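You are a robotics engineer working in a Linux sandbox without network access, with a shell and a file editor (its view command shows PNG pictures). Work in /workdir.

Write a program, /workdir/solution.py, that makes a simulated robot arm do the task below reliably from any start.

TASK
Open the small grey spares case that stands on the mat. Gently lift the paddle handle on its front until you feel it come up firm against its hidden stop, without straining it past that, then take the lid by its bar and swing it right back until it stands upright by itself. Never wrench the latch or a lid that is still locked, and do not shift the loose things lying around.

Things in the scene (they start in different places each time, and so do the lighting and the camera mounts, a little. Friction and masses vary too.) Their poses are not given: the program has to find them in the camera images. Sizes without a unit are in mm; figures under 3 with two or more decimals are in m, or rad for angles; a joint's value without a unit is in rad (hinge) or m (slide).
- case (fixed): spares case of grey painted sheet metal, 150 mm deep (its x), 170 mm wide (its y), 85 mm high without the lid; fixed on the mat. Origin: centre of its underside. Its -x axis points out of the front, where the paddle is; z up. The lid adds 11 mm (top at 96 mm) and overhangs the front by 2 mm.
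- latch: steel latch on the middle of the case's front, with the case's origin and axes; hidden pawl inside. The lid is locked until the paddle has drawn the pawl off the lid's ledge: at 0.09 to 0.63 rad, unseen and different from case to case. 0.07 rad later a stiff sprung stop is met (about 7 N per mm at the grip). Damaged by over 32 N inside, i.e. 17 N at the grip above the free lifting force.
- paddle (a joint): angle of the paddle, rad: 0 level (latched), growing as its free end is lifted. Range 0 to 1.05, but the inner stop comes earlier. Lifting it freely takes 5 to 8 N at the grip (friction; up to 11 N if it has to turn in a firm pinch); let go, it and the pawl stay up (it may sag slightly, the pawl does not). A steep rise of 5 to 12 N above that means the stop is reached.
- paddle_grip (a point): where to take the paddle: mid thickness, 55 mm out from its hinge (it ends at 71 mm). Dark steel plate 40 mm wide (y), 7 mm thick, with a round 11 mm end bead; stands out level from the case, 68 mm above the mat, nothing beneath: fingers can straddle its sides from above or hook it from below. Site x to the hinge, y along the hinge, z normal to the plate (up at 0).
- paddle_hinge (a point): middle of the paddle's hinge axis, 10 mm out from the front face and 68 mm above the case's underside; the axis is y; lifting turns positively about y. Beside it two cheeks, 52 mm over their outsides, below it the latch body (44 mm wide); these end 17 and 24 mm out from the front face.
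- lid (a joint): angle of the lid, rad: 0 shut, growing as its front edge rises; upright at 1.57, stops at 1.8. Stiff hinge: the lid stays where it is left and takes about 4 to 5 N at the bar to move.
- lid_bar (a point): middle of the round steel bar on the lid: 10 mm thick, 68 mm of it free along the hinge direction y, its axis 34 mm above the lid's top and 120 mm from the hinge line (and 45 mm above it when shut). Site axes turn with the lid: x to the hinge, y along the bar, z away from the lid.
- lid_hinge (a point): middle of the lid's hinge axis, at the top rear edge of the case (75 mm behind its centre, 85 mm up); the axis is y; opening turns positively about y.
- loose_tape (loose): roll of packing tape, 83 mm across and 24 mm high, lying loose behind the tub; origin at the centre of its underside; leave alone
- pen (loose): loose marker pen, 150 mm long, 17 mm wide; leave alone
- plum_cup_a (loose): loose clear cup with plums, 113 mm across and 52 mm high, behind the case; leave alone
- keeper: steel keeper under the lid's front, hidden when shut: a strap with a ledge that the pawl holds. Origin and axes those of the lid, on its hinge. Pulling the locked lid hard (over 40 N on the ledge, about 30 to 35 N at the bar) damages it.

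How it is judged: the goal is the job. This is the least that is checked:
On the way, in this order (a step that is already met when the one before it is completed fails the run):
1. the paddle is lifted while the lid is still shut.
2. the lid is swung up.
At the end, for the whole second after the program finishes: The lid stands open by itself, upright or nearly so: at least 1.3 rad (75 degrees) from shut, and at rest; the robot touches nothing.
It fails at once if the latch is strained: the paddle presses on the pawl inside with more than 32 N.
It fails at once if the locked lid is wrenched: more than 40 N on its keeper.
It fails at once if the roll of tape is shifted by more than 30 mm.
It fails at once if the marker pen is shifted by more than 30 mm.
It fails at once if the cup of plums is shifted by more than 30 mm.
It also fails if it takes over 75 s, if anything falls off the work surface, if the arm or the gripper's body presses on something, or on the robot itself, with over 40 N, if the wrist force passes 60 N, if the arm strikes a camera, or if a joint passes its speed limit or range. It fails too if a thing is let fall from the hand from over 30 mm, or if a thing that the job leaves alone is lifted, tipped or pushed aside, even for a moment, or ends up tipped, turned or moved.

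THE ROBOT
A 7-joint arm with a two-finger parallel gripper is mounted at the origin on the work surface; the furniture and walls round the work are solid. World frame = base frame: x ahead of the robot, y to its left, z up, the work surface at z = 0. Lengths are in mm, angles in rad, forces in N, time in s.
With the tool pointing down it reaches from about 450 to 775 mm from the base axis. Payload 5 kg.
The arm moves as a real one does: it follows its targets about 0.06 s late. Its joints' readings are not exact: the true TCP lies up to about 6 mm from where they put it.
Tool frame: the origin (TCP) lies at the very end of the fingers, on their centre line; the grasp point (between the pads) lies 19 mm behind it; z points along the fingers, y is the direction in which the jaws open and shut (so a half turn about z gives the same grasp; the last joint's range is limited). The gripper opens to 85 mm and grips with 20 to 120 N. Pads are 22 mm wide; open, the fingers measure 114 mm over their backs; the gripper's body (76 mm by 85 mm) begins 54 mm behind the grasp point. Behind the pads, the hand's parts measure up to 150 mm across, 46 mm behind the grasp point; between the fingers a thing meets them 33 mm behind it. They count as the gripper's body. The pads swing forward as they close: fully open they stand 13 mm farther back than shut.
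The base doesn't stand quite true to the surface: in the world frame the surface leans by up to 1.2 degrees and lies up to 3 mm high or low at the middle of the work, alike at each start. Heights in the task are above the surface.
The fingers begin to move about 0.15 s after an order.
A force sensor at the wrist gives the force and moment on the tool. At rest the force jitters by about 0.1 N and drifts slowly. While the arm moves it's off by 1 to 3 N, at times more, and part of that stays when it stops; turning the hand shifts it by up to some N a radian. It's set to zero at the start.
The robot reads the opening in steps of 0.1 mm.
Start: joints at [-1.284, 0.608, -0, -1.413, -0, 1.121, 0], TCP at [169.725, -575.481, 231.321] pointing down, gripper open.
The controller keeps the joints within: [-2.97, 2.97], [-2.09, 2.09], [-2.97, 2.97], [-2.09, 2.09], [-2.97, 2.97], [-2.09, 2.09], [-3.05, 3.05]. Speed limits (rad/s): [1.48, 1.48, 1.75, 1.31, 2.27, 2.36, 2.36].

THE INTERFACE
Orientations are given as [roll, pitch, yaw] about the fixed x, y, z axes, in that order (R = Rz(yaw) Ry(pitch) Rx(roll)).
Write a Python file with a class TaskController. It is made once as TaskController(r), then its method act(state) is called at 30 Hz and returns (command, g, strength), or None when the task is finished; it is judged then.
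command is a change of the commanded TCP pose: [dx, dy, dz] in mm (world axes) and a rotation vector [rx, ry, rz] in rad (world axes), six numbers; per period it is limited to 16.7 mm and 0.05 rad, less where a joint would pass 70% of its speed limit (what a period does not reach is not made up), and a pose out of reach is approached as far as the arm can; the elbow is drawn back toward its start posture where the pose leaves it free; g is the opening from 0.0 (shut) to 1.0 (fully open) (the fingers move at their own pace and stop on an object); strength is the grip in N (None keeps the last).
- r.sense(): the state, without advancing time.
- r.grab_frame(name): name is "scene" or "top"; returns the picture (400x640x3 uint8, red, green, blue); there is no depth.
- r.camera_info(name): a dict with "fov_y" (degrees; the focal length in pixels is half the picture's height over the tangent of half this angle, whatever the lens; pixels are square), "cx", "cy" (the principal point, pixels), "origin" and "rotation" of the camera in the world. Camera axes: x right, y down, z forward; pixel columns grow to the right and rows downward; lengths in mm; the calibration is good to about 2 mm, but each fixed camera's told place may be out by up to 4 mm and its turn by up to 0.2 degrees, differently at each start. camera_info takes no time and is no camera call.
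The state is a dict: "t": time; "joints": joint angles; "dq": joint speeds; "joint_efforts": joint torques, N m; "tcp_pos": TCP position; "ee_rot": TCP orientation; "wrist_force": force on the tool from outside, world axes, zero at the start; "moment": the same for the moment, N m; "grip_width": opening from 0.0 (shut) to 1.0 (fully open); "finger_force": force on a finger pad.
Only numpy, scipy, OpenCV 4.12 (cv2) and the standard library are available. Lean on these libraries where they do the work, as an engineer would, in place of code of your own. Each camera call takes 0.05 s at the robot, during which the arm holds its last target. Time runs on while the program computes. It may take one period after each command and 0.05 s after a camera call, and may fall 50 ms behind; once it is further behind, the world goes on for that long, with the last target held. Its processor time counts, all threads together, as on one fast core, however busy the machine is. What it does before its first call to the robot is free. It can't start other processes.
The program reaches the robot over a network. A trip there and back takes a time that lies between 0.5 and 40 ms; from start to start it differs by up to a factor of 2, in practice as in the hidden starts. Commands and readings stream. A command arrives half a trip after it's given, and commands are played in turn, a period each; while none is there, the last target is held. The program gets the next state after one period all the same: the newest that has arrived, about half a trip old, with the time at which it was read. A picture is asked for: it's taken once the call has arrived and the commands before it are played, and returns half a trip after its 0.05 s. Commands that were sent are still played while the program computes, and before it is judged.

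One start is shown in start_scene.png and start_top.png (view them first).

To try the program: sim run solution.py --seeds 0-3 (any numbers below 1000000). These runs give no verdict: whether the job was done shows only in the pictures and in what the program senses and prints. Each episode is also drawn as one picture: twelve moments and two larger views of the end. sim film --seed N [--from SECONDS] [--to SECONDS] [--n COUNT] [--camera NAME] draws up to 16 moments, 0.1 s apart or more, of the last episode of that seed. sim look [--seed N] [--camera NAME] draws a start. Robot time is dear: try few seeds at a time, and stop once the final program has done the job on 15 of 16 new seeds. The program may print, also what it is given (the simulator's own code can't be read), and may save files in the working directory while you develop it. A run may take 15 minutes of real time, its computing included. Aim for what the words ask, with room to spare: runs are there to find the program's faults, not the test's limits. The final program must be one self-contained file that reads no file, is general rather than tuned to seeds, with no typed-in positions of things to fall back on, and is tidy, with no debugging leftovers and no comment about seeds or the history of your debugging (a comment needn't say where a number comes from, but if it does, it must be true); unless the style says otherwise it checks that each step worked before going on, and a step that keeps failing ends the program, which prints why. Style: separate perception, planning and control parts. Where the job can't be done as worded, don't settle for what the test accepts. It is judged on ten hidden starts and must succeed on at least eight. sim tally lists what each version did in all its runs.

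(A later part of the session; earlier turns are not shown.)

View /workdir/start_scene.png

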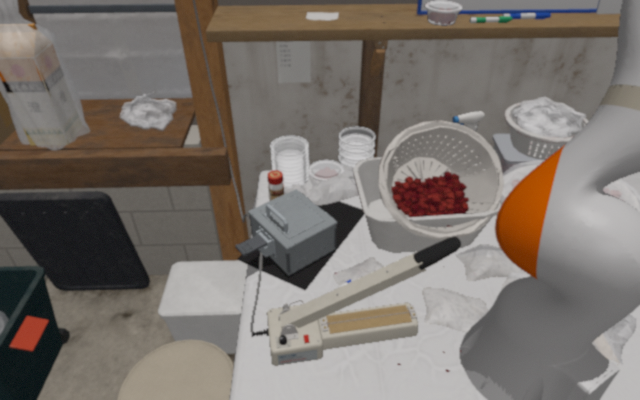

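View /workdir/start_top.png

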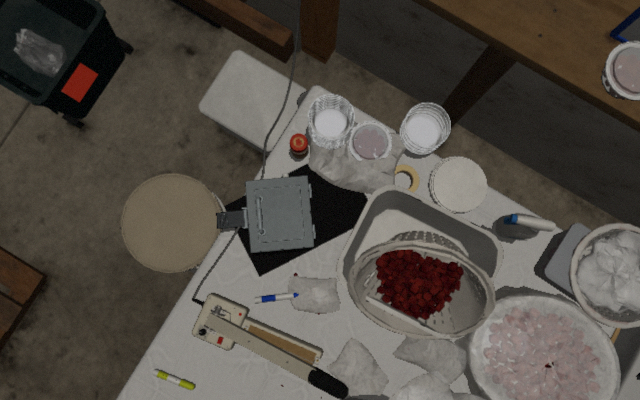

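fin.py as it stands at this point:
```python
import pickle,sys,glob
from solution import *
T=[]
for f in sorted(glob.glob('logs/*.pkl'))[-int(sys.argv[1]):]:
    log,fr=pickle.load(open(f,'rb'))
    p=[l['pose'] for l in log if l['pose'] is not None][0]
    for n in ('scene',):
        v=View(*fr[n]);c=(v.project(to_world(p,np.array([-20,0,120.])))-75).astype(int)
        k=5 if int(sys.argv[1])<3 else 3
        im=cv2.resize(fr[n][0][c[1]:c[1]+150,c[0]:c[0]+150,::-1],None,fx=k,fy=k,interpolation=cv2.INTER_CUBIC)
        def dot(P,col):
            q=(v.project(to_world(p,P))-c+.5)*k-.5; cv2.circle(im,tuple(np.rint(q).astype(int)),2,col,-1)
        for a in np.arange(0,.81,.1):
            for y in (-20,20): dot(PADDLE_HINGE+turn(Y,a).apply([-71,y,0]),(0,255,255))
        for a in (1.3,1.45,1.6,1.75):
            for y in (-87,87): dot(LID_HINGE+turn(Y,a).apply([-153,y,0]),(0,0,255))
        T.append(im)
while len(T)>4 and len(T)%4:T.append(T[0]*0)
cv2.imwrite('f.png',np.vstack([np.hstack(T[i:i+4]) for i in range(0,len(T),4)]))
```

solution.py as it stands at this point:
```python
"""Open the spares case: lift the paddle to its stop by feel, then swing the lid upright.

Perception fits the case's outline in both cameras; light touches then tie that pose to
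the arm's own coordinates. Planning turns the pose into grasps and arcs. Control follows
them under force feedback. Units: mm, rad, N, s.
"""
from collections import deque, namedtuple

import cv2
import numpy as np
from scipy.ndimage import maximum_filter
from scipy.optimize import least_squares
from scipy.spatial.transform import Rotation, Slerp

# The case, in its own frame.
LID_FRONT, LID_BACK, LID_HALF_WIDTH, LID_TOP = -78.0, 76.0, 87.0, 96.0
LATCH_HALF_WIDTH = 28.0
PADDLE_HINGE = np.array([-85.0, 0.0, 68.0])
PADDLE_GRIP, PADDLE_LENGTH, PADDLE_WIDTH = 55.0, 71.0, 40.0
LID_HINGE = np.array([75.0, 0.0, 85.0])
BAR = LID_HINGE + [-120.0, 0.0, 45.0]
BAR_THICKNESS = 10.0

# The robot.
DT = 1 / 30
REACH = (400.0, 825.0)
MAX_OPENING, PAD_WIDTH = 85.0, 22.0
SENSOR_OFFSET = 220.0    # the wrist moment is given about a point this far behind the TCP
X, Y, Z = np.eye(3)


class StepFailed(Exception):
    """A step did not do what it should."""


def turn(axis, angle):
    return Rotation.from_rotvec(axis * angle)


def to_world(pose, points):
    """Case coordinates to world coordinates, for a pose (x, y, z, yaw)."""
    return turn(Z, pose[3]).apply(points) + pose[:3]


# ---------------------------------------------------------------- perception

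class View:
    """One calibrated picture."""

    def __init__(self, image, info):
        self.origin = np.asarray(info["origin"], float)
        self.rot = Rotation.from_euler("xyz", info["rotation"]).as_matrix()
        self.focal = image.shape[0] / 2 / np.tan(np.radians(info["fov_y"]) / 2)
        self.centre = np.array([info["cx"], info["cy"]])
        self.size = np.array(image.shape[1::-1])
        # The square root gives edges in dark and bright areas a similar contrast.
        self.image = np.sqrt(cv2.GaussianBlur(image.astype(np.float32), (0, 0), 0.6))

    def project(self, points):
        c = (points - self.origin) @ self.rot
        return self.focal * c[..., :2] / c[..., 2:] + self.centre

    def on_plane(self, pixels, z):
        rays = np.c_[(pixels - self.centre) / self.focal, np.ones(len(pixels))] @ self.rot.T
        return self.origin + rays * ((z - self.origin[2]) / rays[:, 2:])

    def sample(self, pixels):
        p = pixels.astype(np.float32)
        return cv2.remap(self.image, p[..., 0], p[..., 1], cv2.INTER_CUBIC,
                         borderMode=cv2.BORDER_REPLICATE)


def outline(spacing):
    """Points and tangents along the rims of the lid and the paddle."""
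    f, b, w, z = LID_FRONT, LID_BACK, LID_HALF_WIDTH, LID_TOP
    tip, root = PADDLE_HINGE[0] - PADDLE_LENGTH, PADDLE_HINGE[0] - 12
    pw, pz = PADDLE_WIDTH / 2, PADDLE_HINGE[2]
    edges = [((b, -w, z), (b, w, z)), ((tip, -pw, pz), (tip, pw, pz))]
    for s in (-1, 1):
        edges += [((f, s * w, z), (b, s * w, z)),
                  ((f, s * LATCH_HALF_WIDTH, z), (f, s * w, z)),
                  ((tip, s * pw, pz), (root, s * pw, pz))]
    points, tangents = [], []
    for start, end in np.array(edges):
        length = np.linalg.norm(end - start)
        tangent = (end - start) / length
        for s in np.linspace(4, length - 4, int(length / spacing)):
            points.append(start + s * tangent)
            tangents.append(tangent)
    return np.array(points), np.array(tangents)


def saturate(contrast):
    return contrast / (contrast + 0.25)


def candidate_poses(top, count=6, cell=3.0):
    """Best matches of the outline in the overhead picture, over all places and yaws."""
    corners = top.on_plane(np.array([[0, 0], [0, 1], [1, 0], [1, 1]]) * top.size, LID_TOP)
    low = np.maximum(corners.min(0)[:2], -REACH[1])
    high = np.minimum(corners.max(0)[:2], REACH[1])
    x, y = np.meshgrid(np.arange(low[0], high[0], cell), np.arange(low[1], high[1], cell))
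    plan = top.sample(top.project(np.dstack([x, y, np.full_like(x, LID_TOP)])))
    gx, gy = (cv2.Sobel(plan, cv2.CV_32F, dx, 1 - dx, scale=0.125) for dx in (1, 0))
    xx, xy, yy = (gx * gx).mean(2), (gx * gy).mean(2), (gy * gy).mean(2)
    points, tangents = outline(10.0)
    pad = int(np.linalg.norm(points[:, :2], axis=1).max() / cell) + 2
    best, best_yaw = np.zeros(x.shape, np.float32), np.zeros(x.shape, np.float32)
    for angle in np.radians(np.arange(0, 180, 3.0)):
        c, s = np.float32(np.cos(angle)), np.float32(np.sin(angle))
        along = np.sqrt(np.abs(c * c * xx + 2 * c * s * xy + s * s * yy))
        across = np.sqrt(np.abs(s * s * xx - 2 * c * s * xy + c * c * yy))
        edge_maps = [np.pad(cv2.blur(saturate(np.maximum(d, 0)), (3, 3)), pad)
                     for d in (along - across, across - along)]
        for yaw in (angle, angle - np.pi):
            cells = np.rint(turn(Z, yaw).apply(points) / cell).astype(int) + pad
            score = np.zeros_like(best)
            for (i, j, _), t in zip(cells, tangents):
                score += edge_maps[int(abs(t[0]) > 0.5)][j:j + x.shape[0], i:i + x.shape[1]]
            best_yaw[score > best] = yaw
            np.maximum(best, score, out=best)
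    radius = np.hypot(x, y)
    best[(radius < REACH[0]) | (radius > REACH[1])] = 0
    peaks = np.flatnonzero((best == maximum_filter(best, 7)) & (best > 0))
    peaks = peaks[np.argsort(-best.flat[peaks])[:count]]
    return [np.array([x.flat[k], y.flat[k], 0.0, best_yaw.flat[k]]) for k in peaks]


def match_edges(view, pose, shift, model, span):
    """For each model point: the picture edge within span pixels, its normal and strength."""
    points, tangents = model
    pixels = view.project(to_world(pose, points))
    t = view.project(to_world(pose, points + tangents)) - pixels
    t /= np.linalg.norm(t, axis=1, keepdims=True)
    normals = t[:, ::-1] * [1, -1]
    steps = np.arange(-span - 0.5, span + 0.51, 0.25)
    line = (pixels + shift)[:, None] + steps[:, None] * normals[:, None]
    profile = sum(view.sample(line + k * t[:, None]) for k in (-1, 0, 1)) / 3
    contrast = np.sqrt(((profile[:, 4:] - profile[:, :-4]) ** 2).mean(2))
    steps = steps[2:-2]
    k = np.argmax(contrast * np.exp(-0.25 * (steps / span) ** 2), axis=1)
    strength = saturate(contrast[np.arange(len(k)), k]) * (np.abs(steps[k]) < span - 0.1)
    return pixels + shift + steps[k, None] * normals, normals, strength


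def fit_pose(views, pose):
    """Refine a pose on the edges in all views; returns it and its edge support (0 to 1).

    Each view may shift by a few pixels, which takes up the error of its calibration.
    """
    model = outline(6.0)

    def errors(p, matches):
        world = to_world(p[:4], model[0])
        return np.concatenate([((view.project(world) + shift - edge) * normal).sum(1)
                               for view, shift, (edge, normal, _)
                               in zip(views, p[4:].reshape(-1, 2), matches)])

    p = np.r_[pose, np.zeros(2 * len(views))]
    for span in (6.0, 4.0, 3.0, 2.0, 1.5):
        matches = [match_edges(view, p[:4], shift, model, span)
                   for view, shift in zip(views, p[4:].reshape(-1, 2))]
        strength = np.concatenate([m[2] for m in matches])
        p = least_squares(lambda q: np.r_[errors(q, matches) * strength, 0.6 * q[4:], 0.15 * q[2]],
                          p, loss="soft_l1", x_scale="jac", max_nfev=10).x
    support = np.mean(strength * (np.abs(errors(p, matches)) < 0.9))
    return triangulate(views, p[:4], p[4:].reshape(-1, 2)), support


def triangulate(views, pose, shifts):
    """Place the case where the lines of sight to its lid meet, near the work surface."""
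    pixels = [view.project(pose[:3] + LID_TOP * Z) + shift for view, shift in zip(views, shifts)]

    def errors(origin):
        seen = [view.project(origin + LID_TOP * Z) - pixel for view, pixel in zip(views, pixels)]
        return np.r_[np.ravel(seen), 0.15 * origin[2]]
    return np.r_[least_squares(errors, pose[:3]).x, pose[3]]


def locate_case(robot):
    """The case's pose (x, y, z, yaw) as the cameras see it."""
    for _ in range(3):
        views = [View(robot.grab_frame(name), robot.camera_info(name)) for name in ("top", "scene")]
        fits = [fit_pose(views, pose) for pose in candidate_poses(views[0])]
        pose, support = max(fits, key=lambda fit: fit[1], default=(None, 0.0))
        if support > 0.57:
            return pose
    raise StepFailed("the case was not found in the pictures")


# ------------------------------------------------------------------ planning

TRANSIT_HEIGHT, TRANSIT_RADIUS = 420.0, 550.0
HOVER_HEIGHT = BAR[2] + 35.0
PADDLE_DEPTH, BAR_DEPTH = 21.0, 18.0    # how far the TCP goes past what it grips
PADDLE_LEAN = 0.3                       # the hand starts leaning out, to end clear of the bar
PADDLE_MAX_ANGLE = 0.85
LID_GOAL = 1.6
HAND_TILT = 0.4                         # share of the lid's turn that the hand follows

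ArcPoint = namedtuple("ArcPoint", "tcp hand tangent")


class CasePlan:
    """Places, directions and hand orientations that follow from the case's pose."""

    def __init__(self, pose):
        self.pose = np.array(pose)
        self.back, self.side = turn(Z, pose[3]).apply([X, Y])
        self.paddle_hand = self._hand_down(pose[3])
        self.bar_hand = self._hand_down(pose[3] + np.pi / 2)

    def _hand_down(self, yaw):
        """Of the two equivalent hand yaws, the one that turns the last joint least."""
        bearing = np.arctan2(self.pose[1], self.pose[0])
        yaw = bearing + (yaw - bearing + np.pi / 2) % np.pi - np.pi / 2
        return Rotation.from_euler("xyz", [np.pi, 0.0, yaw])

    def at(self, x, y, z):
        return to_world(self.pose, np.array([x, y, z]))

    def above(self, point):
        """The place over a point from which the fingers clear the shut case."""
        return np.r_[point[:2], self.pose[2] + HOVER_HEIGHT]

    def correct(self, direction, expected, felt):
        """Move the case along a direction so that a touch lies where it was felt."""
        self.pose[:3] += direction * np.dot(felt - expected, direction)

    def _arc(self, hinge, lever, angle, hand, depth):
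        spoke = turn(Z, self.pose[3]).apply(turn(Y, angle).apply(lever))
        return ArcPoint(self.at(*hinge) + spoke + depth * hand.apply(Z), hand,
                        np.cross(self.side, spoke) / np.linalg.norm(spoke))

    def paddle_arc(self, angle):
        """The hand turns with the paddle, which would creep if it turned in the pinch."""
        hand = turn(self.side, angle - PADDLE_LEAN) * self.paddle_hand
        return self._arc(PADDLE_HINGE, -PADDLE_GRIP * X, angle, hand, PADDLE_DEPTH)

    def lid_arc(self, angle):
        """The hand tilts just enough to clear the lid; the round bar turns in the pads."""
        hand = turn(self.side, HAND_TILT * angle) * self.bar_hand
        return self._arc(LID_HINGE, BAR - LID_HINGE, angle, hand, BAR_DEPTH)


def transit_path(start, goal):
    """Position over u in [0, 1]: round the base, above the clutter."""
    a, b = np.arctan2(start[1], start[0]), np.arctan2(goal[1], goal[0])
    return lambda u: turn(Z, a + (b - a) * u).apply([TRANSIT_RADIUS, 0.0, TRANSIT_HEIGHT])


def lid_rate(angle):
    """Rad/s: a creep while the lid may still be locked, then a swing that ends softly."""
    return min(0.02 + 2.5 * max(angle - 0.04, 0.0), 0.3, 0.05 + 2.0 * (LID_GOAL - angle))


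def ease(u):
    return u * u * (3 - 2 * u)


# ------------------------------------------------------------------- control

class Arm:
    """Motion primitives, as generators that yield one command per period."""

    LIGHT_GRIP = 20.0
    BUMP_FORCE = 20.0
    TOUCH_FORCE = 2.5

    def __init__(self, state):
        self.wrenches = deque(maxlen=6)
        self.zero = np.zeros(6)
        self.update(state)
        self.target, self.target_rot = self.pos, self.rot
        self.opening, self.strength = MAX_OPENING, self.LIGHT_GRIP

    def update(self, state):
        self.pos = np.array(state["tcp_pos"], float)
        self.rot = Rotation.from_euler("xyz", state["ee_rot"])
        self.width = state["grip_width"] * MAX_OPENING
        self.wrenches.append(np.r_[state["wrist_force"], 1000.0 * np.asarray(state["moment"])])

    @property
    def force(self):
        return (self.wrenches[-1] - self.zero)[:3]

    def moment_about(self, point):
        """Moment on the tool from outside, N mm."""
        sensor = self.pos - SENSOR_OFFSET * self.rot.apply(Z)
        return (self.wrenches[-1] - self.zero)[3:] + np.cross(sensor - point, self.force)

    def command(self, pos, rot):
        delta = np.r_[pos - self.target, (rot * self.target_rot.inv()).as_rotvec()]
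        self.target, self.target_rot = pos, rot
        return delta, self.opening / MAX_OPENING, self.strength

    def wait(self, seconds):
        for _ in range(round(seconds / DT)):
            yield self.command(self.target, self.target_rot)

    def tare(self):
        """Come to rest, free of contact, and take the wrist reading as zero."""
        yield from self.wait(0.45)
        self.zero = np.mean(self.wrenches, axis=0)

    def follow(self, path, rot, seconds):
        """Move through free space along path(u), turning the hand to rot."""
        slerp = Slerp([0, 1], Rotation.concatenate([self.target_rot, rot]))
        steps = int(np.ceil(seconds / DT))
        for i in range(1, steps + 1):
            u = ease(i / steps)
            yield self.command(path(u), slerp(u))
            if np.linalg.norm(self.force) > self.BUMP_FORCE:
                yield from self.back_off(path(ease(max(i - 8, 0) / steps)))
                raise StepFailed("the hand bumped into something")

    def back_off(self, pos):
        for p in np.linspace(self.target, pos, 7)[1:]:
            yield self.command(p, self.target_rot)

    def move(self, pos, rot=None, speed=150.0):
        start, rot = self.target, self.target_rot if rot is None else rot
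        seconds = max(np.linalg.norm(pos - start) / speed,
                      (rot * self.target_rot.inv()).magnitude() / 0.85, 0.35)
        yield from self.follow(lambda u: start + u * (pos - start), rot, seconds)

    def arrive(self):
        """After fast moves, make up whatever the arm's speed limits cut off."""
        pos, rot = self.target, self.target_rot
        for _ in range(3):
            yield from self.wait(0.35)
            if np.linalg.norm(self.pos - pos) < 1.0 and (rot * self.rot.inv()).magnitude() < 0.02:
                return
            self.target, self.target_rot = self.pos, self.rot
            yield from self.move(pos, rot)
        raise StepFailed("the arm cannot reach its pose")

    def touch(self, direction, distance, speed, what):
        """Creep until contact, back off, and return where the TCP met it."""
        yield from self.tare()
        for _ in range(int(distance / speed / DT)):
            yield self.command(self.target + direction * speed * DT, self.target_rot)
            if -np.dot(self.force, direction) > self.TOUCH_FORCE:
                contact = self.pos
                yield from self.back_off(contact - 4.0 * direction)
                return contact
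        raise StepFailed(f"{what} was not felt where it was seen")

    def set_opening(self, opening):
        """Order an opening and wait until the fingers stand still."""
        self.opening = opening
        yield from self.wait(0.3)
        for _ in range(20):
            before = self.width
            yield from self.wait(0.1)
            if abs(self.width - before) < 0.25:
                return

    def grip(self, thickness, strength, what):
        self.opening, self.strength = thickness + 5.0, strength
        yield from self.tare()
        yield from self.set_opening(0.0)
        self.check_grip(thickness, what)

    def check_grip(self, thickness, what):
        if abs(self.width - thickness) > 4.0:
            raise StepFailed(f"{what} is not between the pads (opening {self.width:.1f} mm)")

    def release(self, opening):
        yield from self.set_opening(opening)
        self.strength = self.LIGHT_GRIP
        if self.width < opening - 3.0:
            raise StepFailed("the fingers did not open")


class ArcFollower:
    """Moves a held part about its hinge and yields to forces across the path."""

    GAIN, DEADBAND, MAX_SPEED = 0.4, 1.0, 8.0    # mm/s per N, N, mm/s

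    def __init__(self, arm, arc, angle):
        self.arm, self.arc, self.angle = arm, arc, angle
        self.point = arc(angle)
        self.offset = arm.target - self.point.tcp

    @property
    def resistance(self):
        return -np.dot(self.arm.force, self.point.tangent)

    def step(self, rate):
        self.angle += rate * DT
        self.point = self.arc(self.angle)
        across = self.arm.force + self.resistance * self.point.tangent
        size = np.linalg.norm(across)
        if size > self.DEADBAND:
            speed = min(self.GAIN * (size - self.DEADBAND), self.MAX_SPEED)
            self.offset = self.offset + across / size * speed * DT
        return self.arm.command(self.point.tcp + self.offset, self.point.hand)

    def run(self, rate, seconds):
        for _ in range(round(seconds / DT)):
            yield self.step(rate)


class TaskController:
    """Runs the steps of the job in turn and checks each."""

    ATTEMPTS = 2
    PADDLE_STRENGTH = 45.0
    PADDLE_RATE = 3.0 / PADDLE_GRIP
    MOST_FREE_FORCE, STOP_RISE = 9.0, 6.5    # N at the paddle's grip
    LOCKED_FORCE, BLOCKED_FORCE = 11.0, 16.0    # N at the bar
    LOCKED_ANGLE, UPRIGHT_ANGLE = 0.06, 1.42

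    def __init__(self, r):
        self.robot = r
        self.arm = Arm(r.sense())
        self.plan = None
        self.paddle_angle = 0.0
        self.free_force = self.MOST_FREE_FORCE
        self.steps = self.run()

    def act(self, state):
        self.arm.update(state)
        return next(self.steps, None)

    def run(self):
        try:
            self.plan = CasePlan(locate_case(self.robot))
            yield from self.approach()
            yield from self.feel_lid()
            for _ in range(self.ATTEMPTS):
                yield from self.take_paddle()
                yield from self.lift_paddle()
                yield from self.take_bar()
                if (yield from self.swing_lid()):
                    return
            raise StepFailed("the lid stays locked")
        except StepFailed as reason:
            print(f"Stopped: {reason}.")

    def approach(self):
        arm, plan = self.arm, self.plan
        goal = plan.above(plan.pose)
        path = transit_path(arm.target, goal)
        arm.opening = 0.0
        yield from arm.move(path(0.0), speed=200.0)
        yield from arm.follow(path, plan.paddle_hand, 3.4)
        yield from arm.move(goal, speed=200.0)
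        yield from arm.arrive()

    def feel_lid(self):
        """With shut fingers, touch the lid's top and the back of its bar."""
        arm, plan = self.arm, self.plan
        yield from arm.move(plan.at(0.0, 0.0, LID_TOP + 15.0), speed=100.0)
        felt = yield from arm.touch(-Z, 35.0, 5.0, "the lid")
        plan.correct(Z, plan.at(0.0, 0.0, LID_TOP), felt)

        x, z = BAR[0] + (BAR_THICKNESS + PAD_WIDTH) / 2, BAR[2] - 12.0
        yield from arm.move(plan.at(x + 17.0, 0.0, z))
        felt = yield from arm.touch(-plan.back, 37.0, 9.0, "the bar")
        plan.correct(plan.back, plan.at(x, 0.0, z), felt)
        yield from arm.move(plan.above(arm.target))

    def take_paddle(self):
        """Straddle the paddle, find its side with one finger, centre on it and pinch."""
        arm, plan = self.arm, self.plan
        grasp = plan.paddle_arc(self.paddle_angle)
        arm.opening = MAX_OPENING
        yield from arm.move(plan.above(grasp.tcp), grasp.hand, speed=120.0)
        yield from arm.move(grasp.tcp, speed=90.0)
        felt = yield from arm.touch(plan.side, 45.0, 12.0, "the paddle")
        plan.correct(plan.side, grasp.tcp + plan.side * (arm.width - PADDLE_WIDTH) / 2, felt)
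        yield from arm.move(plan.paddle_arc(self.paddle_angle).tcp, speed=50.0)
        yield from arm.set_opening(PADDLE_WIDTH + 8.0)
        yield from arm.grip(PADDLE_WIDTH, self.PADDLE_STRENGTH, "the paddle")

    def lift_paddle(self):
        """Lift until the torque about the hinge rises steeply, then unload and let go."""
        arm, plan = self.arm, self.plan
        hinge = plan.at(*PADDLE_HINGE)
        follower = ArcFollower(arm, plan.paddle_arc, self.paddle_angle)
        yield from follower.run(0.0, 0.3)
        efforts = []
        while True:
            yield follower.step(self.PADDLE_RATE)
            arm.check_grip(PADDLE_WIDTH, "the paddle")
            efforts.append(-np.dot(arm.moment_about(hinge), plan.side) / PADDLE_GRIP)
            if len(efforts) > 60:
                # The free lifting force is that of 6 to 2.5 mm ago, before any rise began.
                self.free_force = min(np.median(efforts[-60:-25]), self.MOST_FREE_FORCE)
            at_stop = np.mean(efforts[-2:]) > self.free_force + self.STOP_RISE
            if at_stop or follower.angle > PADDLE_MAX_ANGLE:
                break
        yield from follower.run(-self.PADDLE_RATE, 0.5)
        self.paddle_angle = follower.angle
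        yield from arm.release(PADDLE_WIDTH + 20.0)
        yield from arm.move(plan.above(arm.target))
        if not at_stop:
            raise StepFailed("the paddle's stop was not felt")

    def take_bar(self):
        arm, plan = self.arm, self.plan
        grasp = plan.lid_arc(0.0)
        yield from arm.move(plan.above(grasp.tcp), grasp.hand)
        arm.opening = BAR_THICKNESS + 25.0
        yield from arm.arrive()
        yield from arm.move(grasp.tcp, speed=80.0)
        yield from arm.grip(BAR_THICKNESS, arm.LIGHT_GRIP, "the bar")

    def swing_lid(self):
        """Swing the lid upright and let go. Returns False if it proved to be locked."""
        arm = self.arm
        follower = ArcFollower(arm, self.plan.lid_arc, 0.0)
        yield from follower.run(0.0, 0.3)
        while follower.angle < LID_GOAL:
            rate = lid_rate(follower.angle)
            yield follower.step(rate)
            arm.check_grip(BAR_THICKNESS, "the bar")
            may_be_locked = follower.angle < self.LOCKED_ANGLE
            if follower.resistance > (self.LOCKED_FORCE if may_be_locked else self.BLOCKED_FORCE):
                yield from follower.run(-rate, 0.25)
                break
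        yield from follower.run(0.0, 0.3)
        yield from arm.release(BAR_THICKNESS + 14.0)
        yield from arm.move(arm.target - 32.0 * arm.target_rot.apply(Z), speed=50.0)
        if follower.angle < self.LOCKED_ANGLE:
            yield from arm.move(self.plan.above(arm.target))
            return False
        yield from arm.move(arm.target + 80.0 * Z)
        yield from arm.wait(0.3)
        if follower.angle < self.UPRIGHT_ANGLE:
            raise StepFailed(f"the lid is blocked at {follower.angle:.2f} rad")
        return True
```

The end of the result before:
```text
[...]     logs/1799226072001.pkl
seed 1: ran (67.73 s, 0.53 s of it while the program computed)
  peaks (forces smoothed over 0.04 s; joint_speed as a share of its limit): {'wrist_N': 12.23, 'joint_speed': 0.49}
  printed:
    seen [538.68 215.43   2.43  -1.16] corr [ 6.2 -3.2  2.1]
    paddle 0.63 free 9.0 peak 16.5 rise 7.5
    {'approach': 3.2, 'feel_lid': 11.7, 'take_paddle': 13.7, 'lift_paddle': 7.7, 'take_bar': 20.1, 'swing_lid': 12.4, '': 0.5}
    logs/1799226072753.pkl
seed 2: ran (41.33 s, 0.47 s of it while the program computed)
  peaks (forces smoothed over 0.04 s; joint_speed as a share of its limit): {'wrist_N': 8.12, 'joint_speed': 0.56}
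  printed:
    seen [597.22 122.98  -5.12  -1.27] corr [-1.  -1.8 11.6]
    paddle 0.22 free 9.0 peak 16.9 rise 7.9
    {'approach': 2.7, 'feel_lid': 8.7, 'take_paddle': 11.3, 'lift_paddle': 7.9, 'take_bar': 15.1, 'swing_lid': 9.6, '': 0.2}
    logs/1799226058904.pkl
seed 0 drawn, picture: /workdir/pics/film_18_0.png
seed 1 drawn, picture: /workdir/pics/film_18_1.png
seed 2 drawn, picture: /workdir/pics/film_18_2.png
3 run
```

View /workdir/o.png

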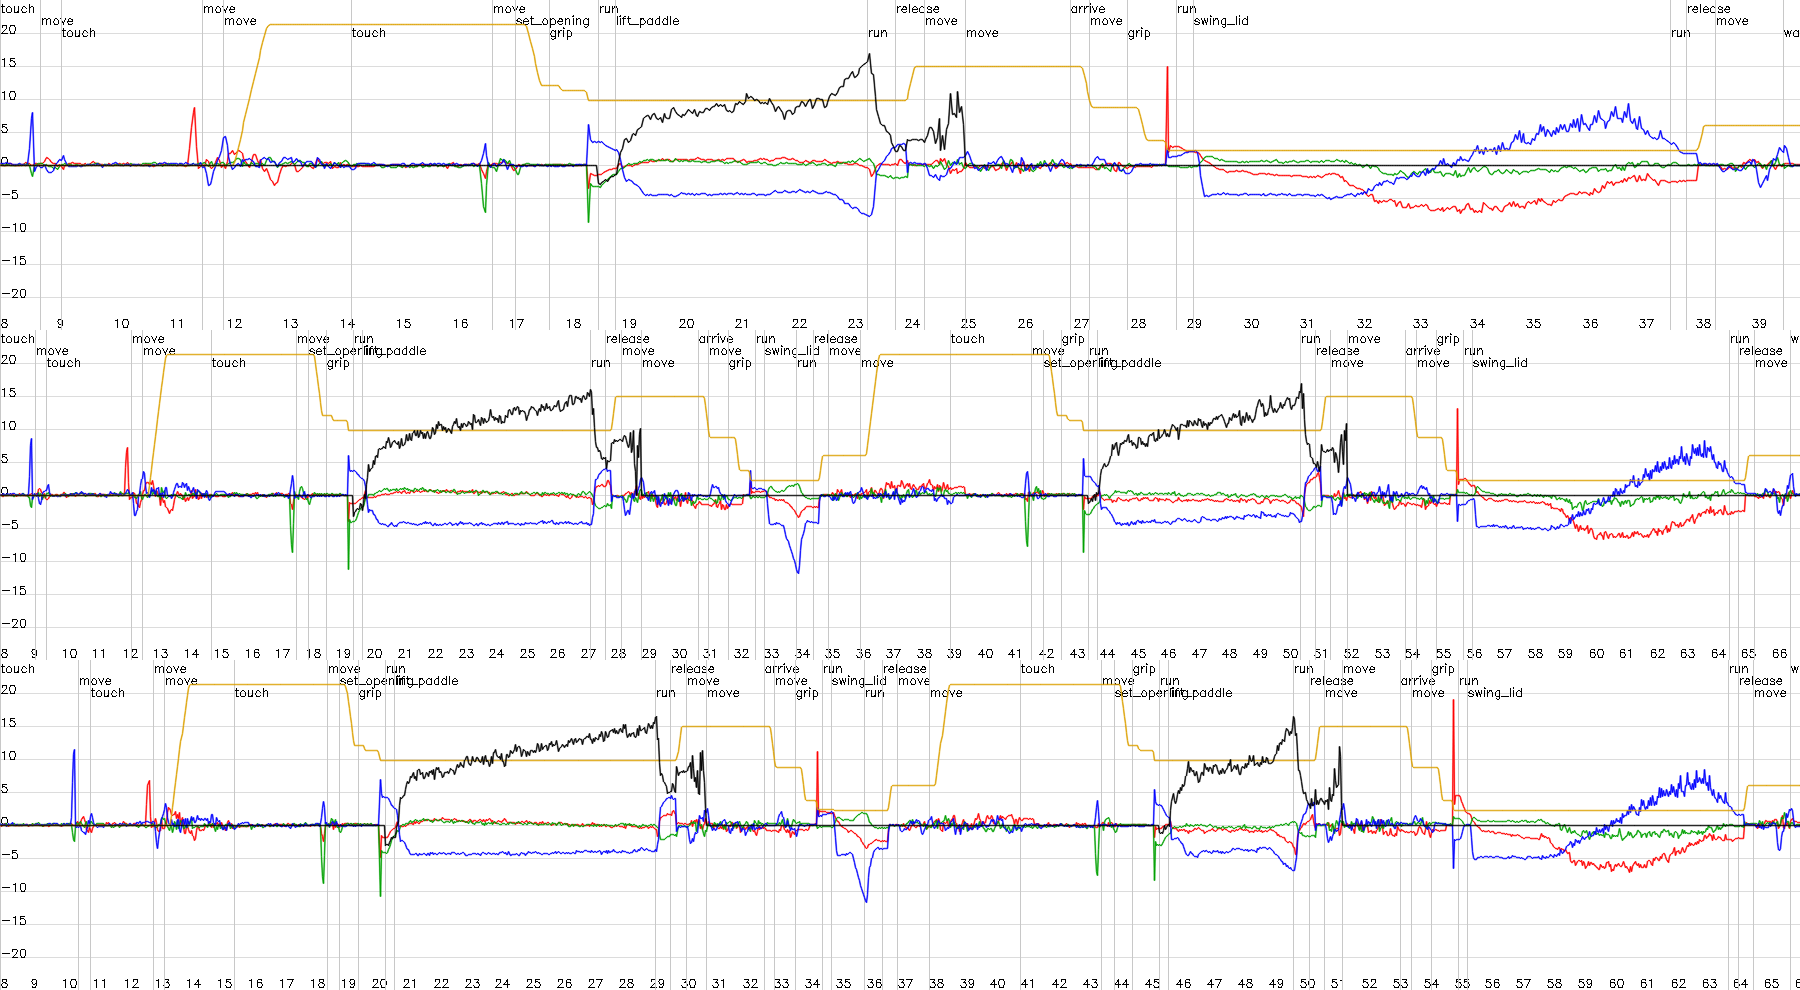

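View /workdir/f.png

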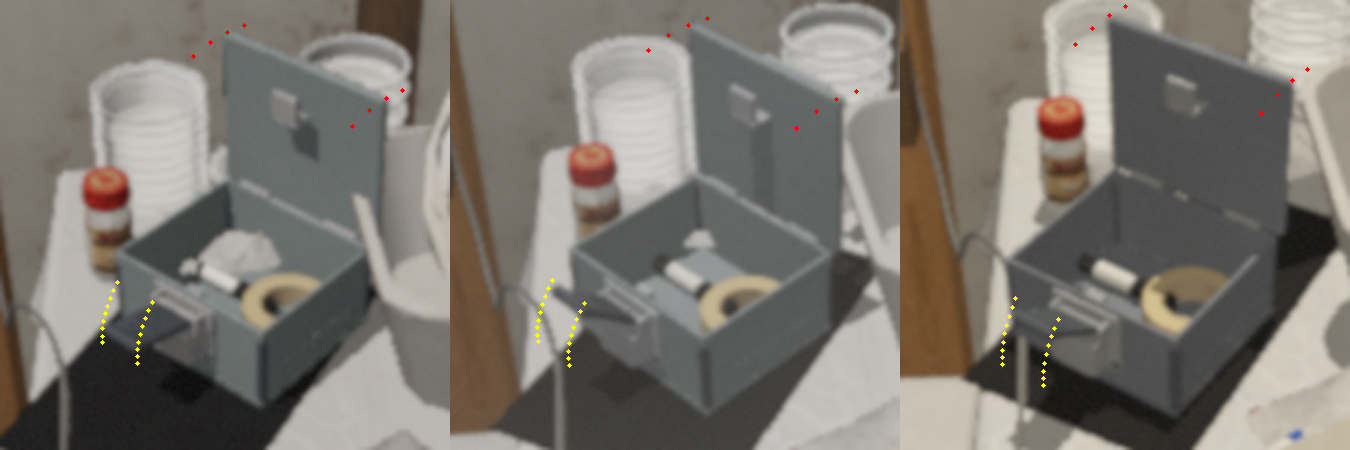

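```bash
cd /workdir; cat > g.py <<'E'
import pickle,glob,numpy as np
from scipy.spatial.transform import Rotation as Ro
np.set_printoptions(precision=2,suppress=True,linewidth=200)
for f in sorted(glob.glob('logs/*.pkl')):
    log=pickle.load(open(f,'rb'))[0]
    L=[l['st'] for l in log if l['st']['finger_force']<.01 and np.abs(l['st']['dq']).max()<.02]
    z=Ro.from_euler('xyz',[s['ee_rot'] for s in L]).apply([0,0,1])
    F=np.array([s['wrist_force'] for s in L]);M=np.array([s['moment'] for s in L])*1000
    A=np.c_[np.cross(z,[0,0,-1]).ravel(),np.cross(z,F).ravel(),np.tile(np.eye(3),(len(L),1))]
    c=np.linalg.lstsq(A,M.ravel(),rcond=None)[0];print(c,(A@c-M.ravel()).std())
    Mh=M-220*np.cross(z,F)
    c=np.linalg.lstsq(A[:,[0,2,3,4]],Mh.ravel(),rcond=None)[0];print('  ',c)
E
python3 g.py
```

```text
[1080.61   23.56   -9.36   -1.54   15.79] 6.214993590443897
   [1585.16  322.11  -86.25  -14.45]
[1116.72   15.13    8.42   -2.38    0.71] 5.984231190842852
   [1167.33    7.01    1.64   -0.33]
[1096.57   27.58   -1.19   -1.95   15.96] 6.363095018922872
   [1363.77  287.01  -97.46    3.65]
[1112.75    9.93    7.34   -3.81    3.35] 5.686563024698232
   [1171.84  -23.55   24.66    8.11]
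```

```bash
cd /workdir; cat > ed.py <<'E'
s=open('solution.py').read()
def rep(a,b):
    global s
    assert s.count(a)==1,a
    s=s.replace(a,b)
rep("behind the TCP\n","behind the TCP\nHAND_MOMENT = 1100.0     # N mm: the moment of the hand's own weight when it lies level\n")
rep('''        self.wrenches.append(np.r_[state["wrist_force"], 1000.0 * np.asarray(state["moment"])])
''','''        own_weight = HAND_MOMENT * np.cross(self.rot.apply(Z), -Z)
        moment = 1000.0 * np.asarray(state["moment"]) - own_weight
        self.wrenches.append(np.r_[state["wrist_force"], moment])
''')
rep('''        self.opening, self.strength = thickness + 5.0, strength
        yield from self.tare()
''','''        """Close softly on a thing that is centred between the fingers."""
        yield from self.set_opening(thickness + 4.0)
        yield from self.tare()
        self.strength = strength
        for self.opening in np.linspace(thickness + 4.0, thickness - 3.0, 15):
            yield from self.wait(DT)
''')
rep('''        yield from arm.set_opening(PADDLE_WIDTH + 8.0)
''','')
open('solution.py','w').write(s)
E
python3 ed.py
cat > pp.py <<'E'
import pickle,sys,glob,cv2,numpy as np
from scipy.spatial.transform import Rotation as Ro
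comp=len(sys.argv)>2
ims=[]
for f in sorted(glob.glob('logs/*.pkl'))[-int(sys.argv[1]):]:
    log=pickle.load(open(f,'rb'))[0];W,H=900,300
    im=np.full((H,W,3),255,np.uint8);Yy=lambda f:(H-60-np.asarray(f)*12).astype(int)
    for k in range(-5,21,5): cv2.line(im,(0,int(Yy(k))),(W,int(Yy(k))),(210,210,210));cv2.putText(im,str(k),(0,int(Yy(k))),0,.4,(0,0,0))
    cv2.putText(im,f,(600,15),0,.5,(0,0,0))
    L=[l for l in log if l['ph'].startswith('lift_paddle') and 'move' not in l['ph']]
    if L:
        R=Ro.from_euler('z',L[0]['pose'][3]).inv();e=[];ft=[];fr=[]
        for i,l in enumerate(L):
            z=R.apply(Ro.from_euler('xyz',l['st']['ee_rot']).apply([0,0,1]));lean=np.arcsin(-z[0]);a=lean+.3
            if i==0 or l['st']['t']-L[i-1]['st']['t']>1: l0=lean
            F=R.apply(l['st']['wrist_force']-l['zero'])
            ft.append(-F@[np.sin(a),0,np.cos(a)]);fr.append(F@[-np.cos(a),0,np.sin(a)])
            e.append(l['eff']-comp*20*(np.sin(lean)-np.sin(l0)))
        x=np.arange(len(L))*min(2,W/len(L))
        for y,c in((e,(0,0,0)),(ft,(255,0,0)),(fr,(0,0,255))): cv2.polylines(im,[np.c_[x,Yy(y)].astype(np.int32)],False,c,1,cv2.LINE_AA)
    ims.append(im)
if len(ims)%2: ims.append(ims[0]*0)
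cv2.imwrite('o.png',np.vstack([np.hstack(ims[i:i+2]) for i in range(0,len(ims),2)]))
E
python3 pp.py 3 c
```

View /workdir/o.png

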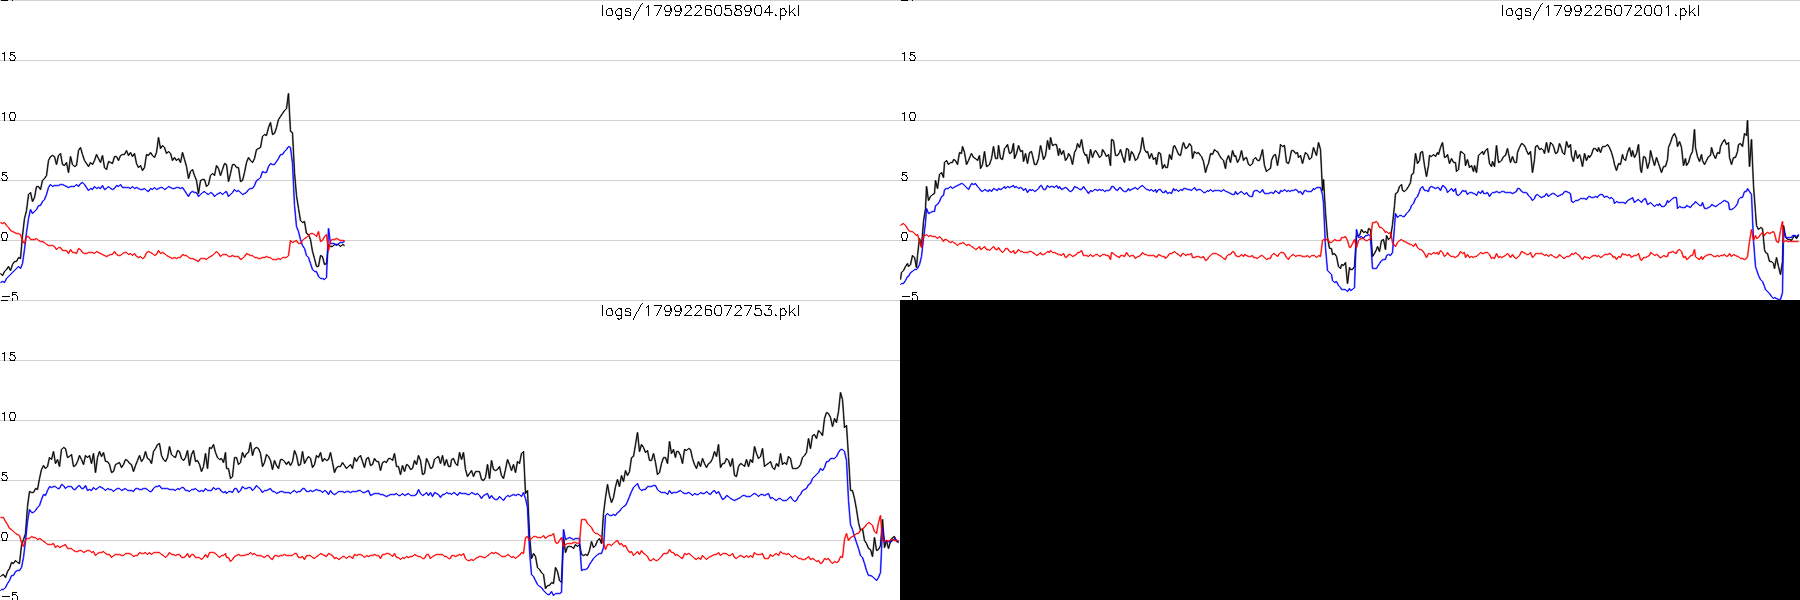

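```bash
cd /workdir; sed -i 's/if len(efforts) > 60:/if len(efforts) > 80:/; s/that of 6 to 2.5 mm ago/that of 8 to 4 mm ago/; s/efforts\[-60:-25\]/efforts[-80:-40]/; s/np.mean(efforts\[-2:\])/np.mean(efforts[-3:])/; s/STOP_RISE = 9.0, 6.5/STOP_RISE = 9.0, 7.0/' solution.py
cat solution.py devtail.py > dev.py; sim run dev.py --seeds 0,11,12,9 || sim run dev.py --seeds 9-12; python3 plot.py many 4; cp o.png o1.png; python3 pp.py 4; python3 fin.py 4
```

View /workdir/o1.png

View /workdir/f.png

```text
seed 0: ran (53.73 s, 0.5 s of it while the program computed)
  peaks (forces smoothed over 0.04 s; joint_speed as a share of its limit): {'wrist_N': 8.55, 'joint_speed': 0.59}
  printed:
    seen [576.49 165.63  -3.45  -1.39] corr [1.4 1.4 9.1]
    paddle 0.76 free 6.9 peak 15.5 rise 8.6
    {'approach': 4.1, 'feel_lid': 8.8, 'take_paddle': 9.5, 'lift_paddle': 9.5, 'take_bar': 2.8, 'swing_lid': 9.0, '': 0.3}
    logs/1799226170269.pkl
seed 11: ran (54.87 s, 0.5 s of it while the program computed)
  peaks (forces smoothed over 0.04 s; joint_speed as a share of its limit): {'wrist_N': 9.67, 'joint_speed': 0.57}
  printed:
    seen [ 5.3659e+02  2.4734e+02  3.9000e-01 -1.5300e+00] corr [9.4 0.7 3.8]
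    paddle 0.73 free 6.0 peak 13.6 rise 7.6
    {'approach': 3.8, 'feel_lid': 11.7, 'take_paddle': 11.4, 'lift_paddle': 8.8, 'take_bar': 2.7, 'swing_lid': 9.0, '': 0.4}
    logs/1799226170497.pkl
seed 12: ran (49.65 s, 0.53 s of it while the program computed)
  peaks (forces smoothed over 0.04 s; joint_speed as a share of its limit): {'wrist_N': 9.21, 'joint_speed': 0.48}
  printed:
    seen [509.8  243.48   2.3   -1.09] corr [3.9 0.5 1.6]
    paddle 0.46 free 6.6 peak 14.9 rise 8.3
    {'approach': 3.2, 'feel_lid': 10.6, 'take_paddle': 8.0, 'lift_paddle': 9.5, 'take_bar': 4.7, 'swing_lid': 9.4, '': 0.3}
    logs/1799226166987.pkl
seed 9: ran (53.02 s, 0.53 s of it while the program computed)
  peaks (forces smoothed over 0.04 s; joint_speed as a share of its limit): {'wrist_N': 9.22, 'joint_speed': 0.57}
  printed:
    seen [552.37 219.31  -3.27  -1.55] corr [-0.7 -0.4  7.9]
    paddle 0.73 free 6.9 peak 14.2 rise 7.3
    {'approach': 3.6, 'feel_lid': 10.3, 'take_paddle': 8.5, 'lift_paddle': 9.1, 'take_bar': 2.9, 'swing_lid': 9.2, '': 0.2}
    logs/1799226186672.pkl
seed 0 drawn, picture: /workdir/pics/film_22_0.png
seed 9 drawn, picture: /workdir/pics/film_22_9.png
seed 11 drawn, picture: /workdir/pics/film_22_11.png
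seed 12 drawn, picture: /workdir/pics/film_22_12.png
4 run
```

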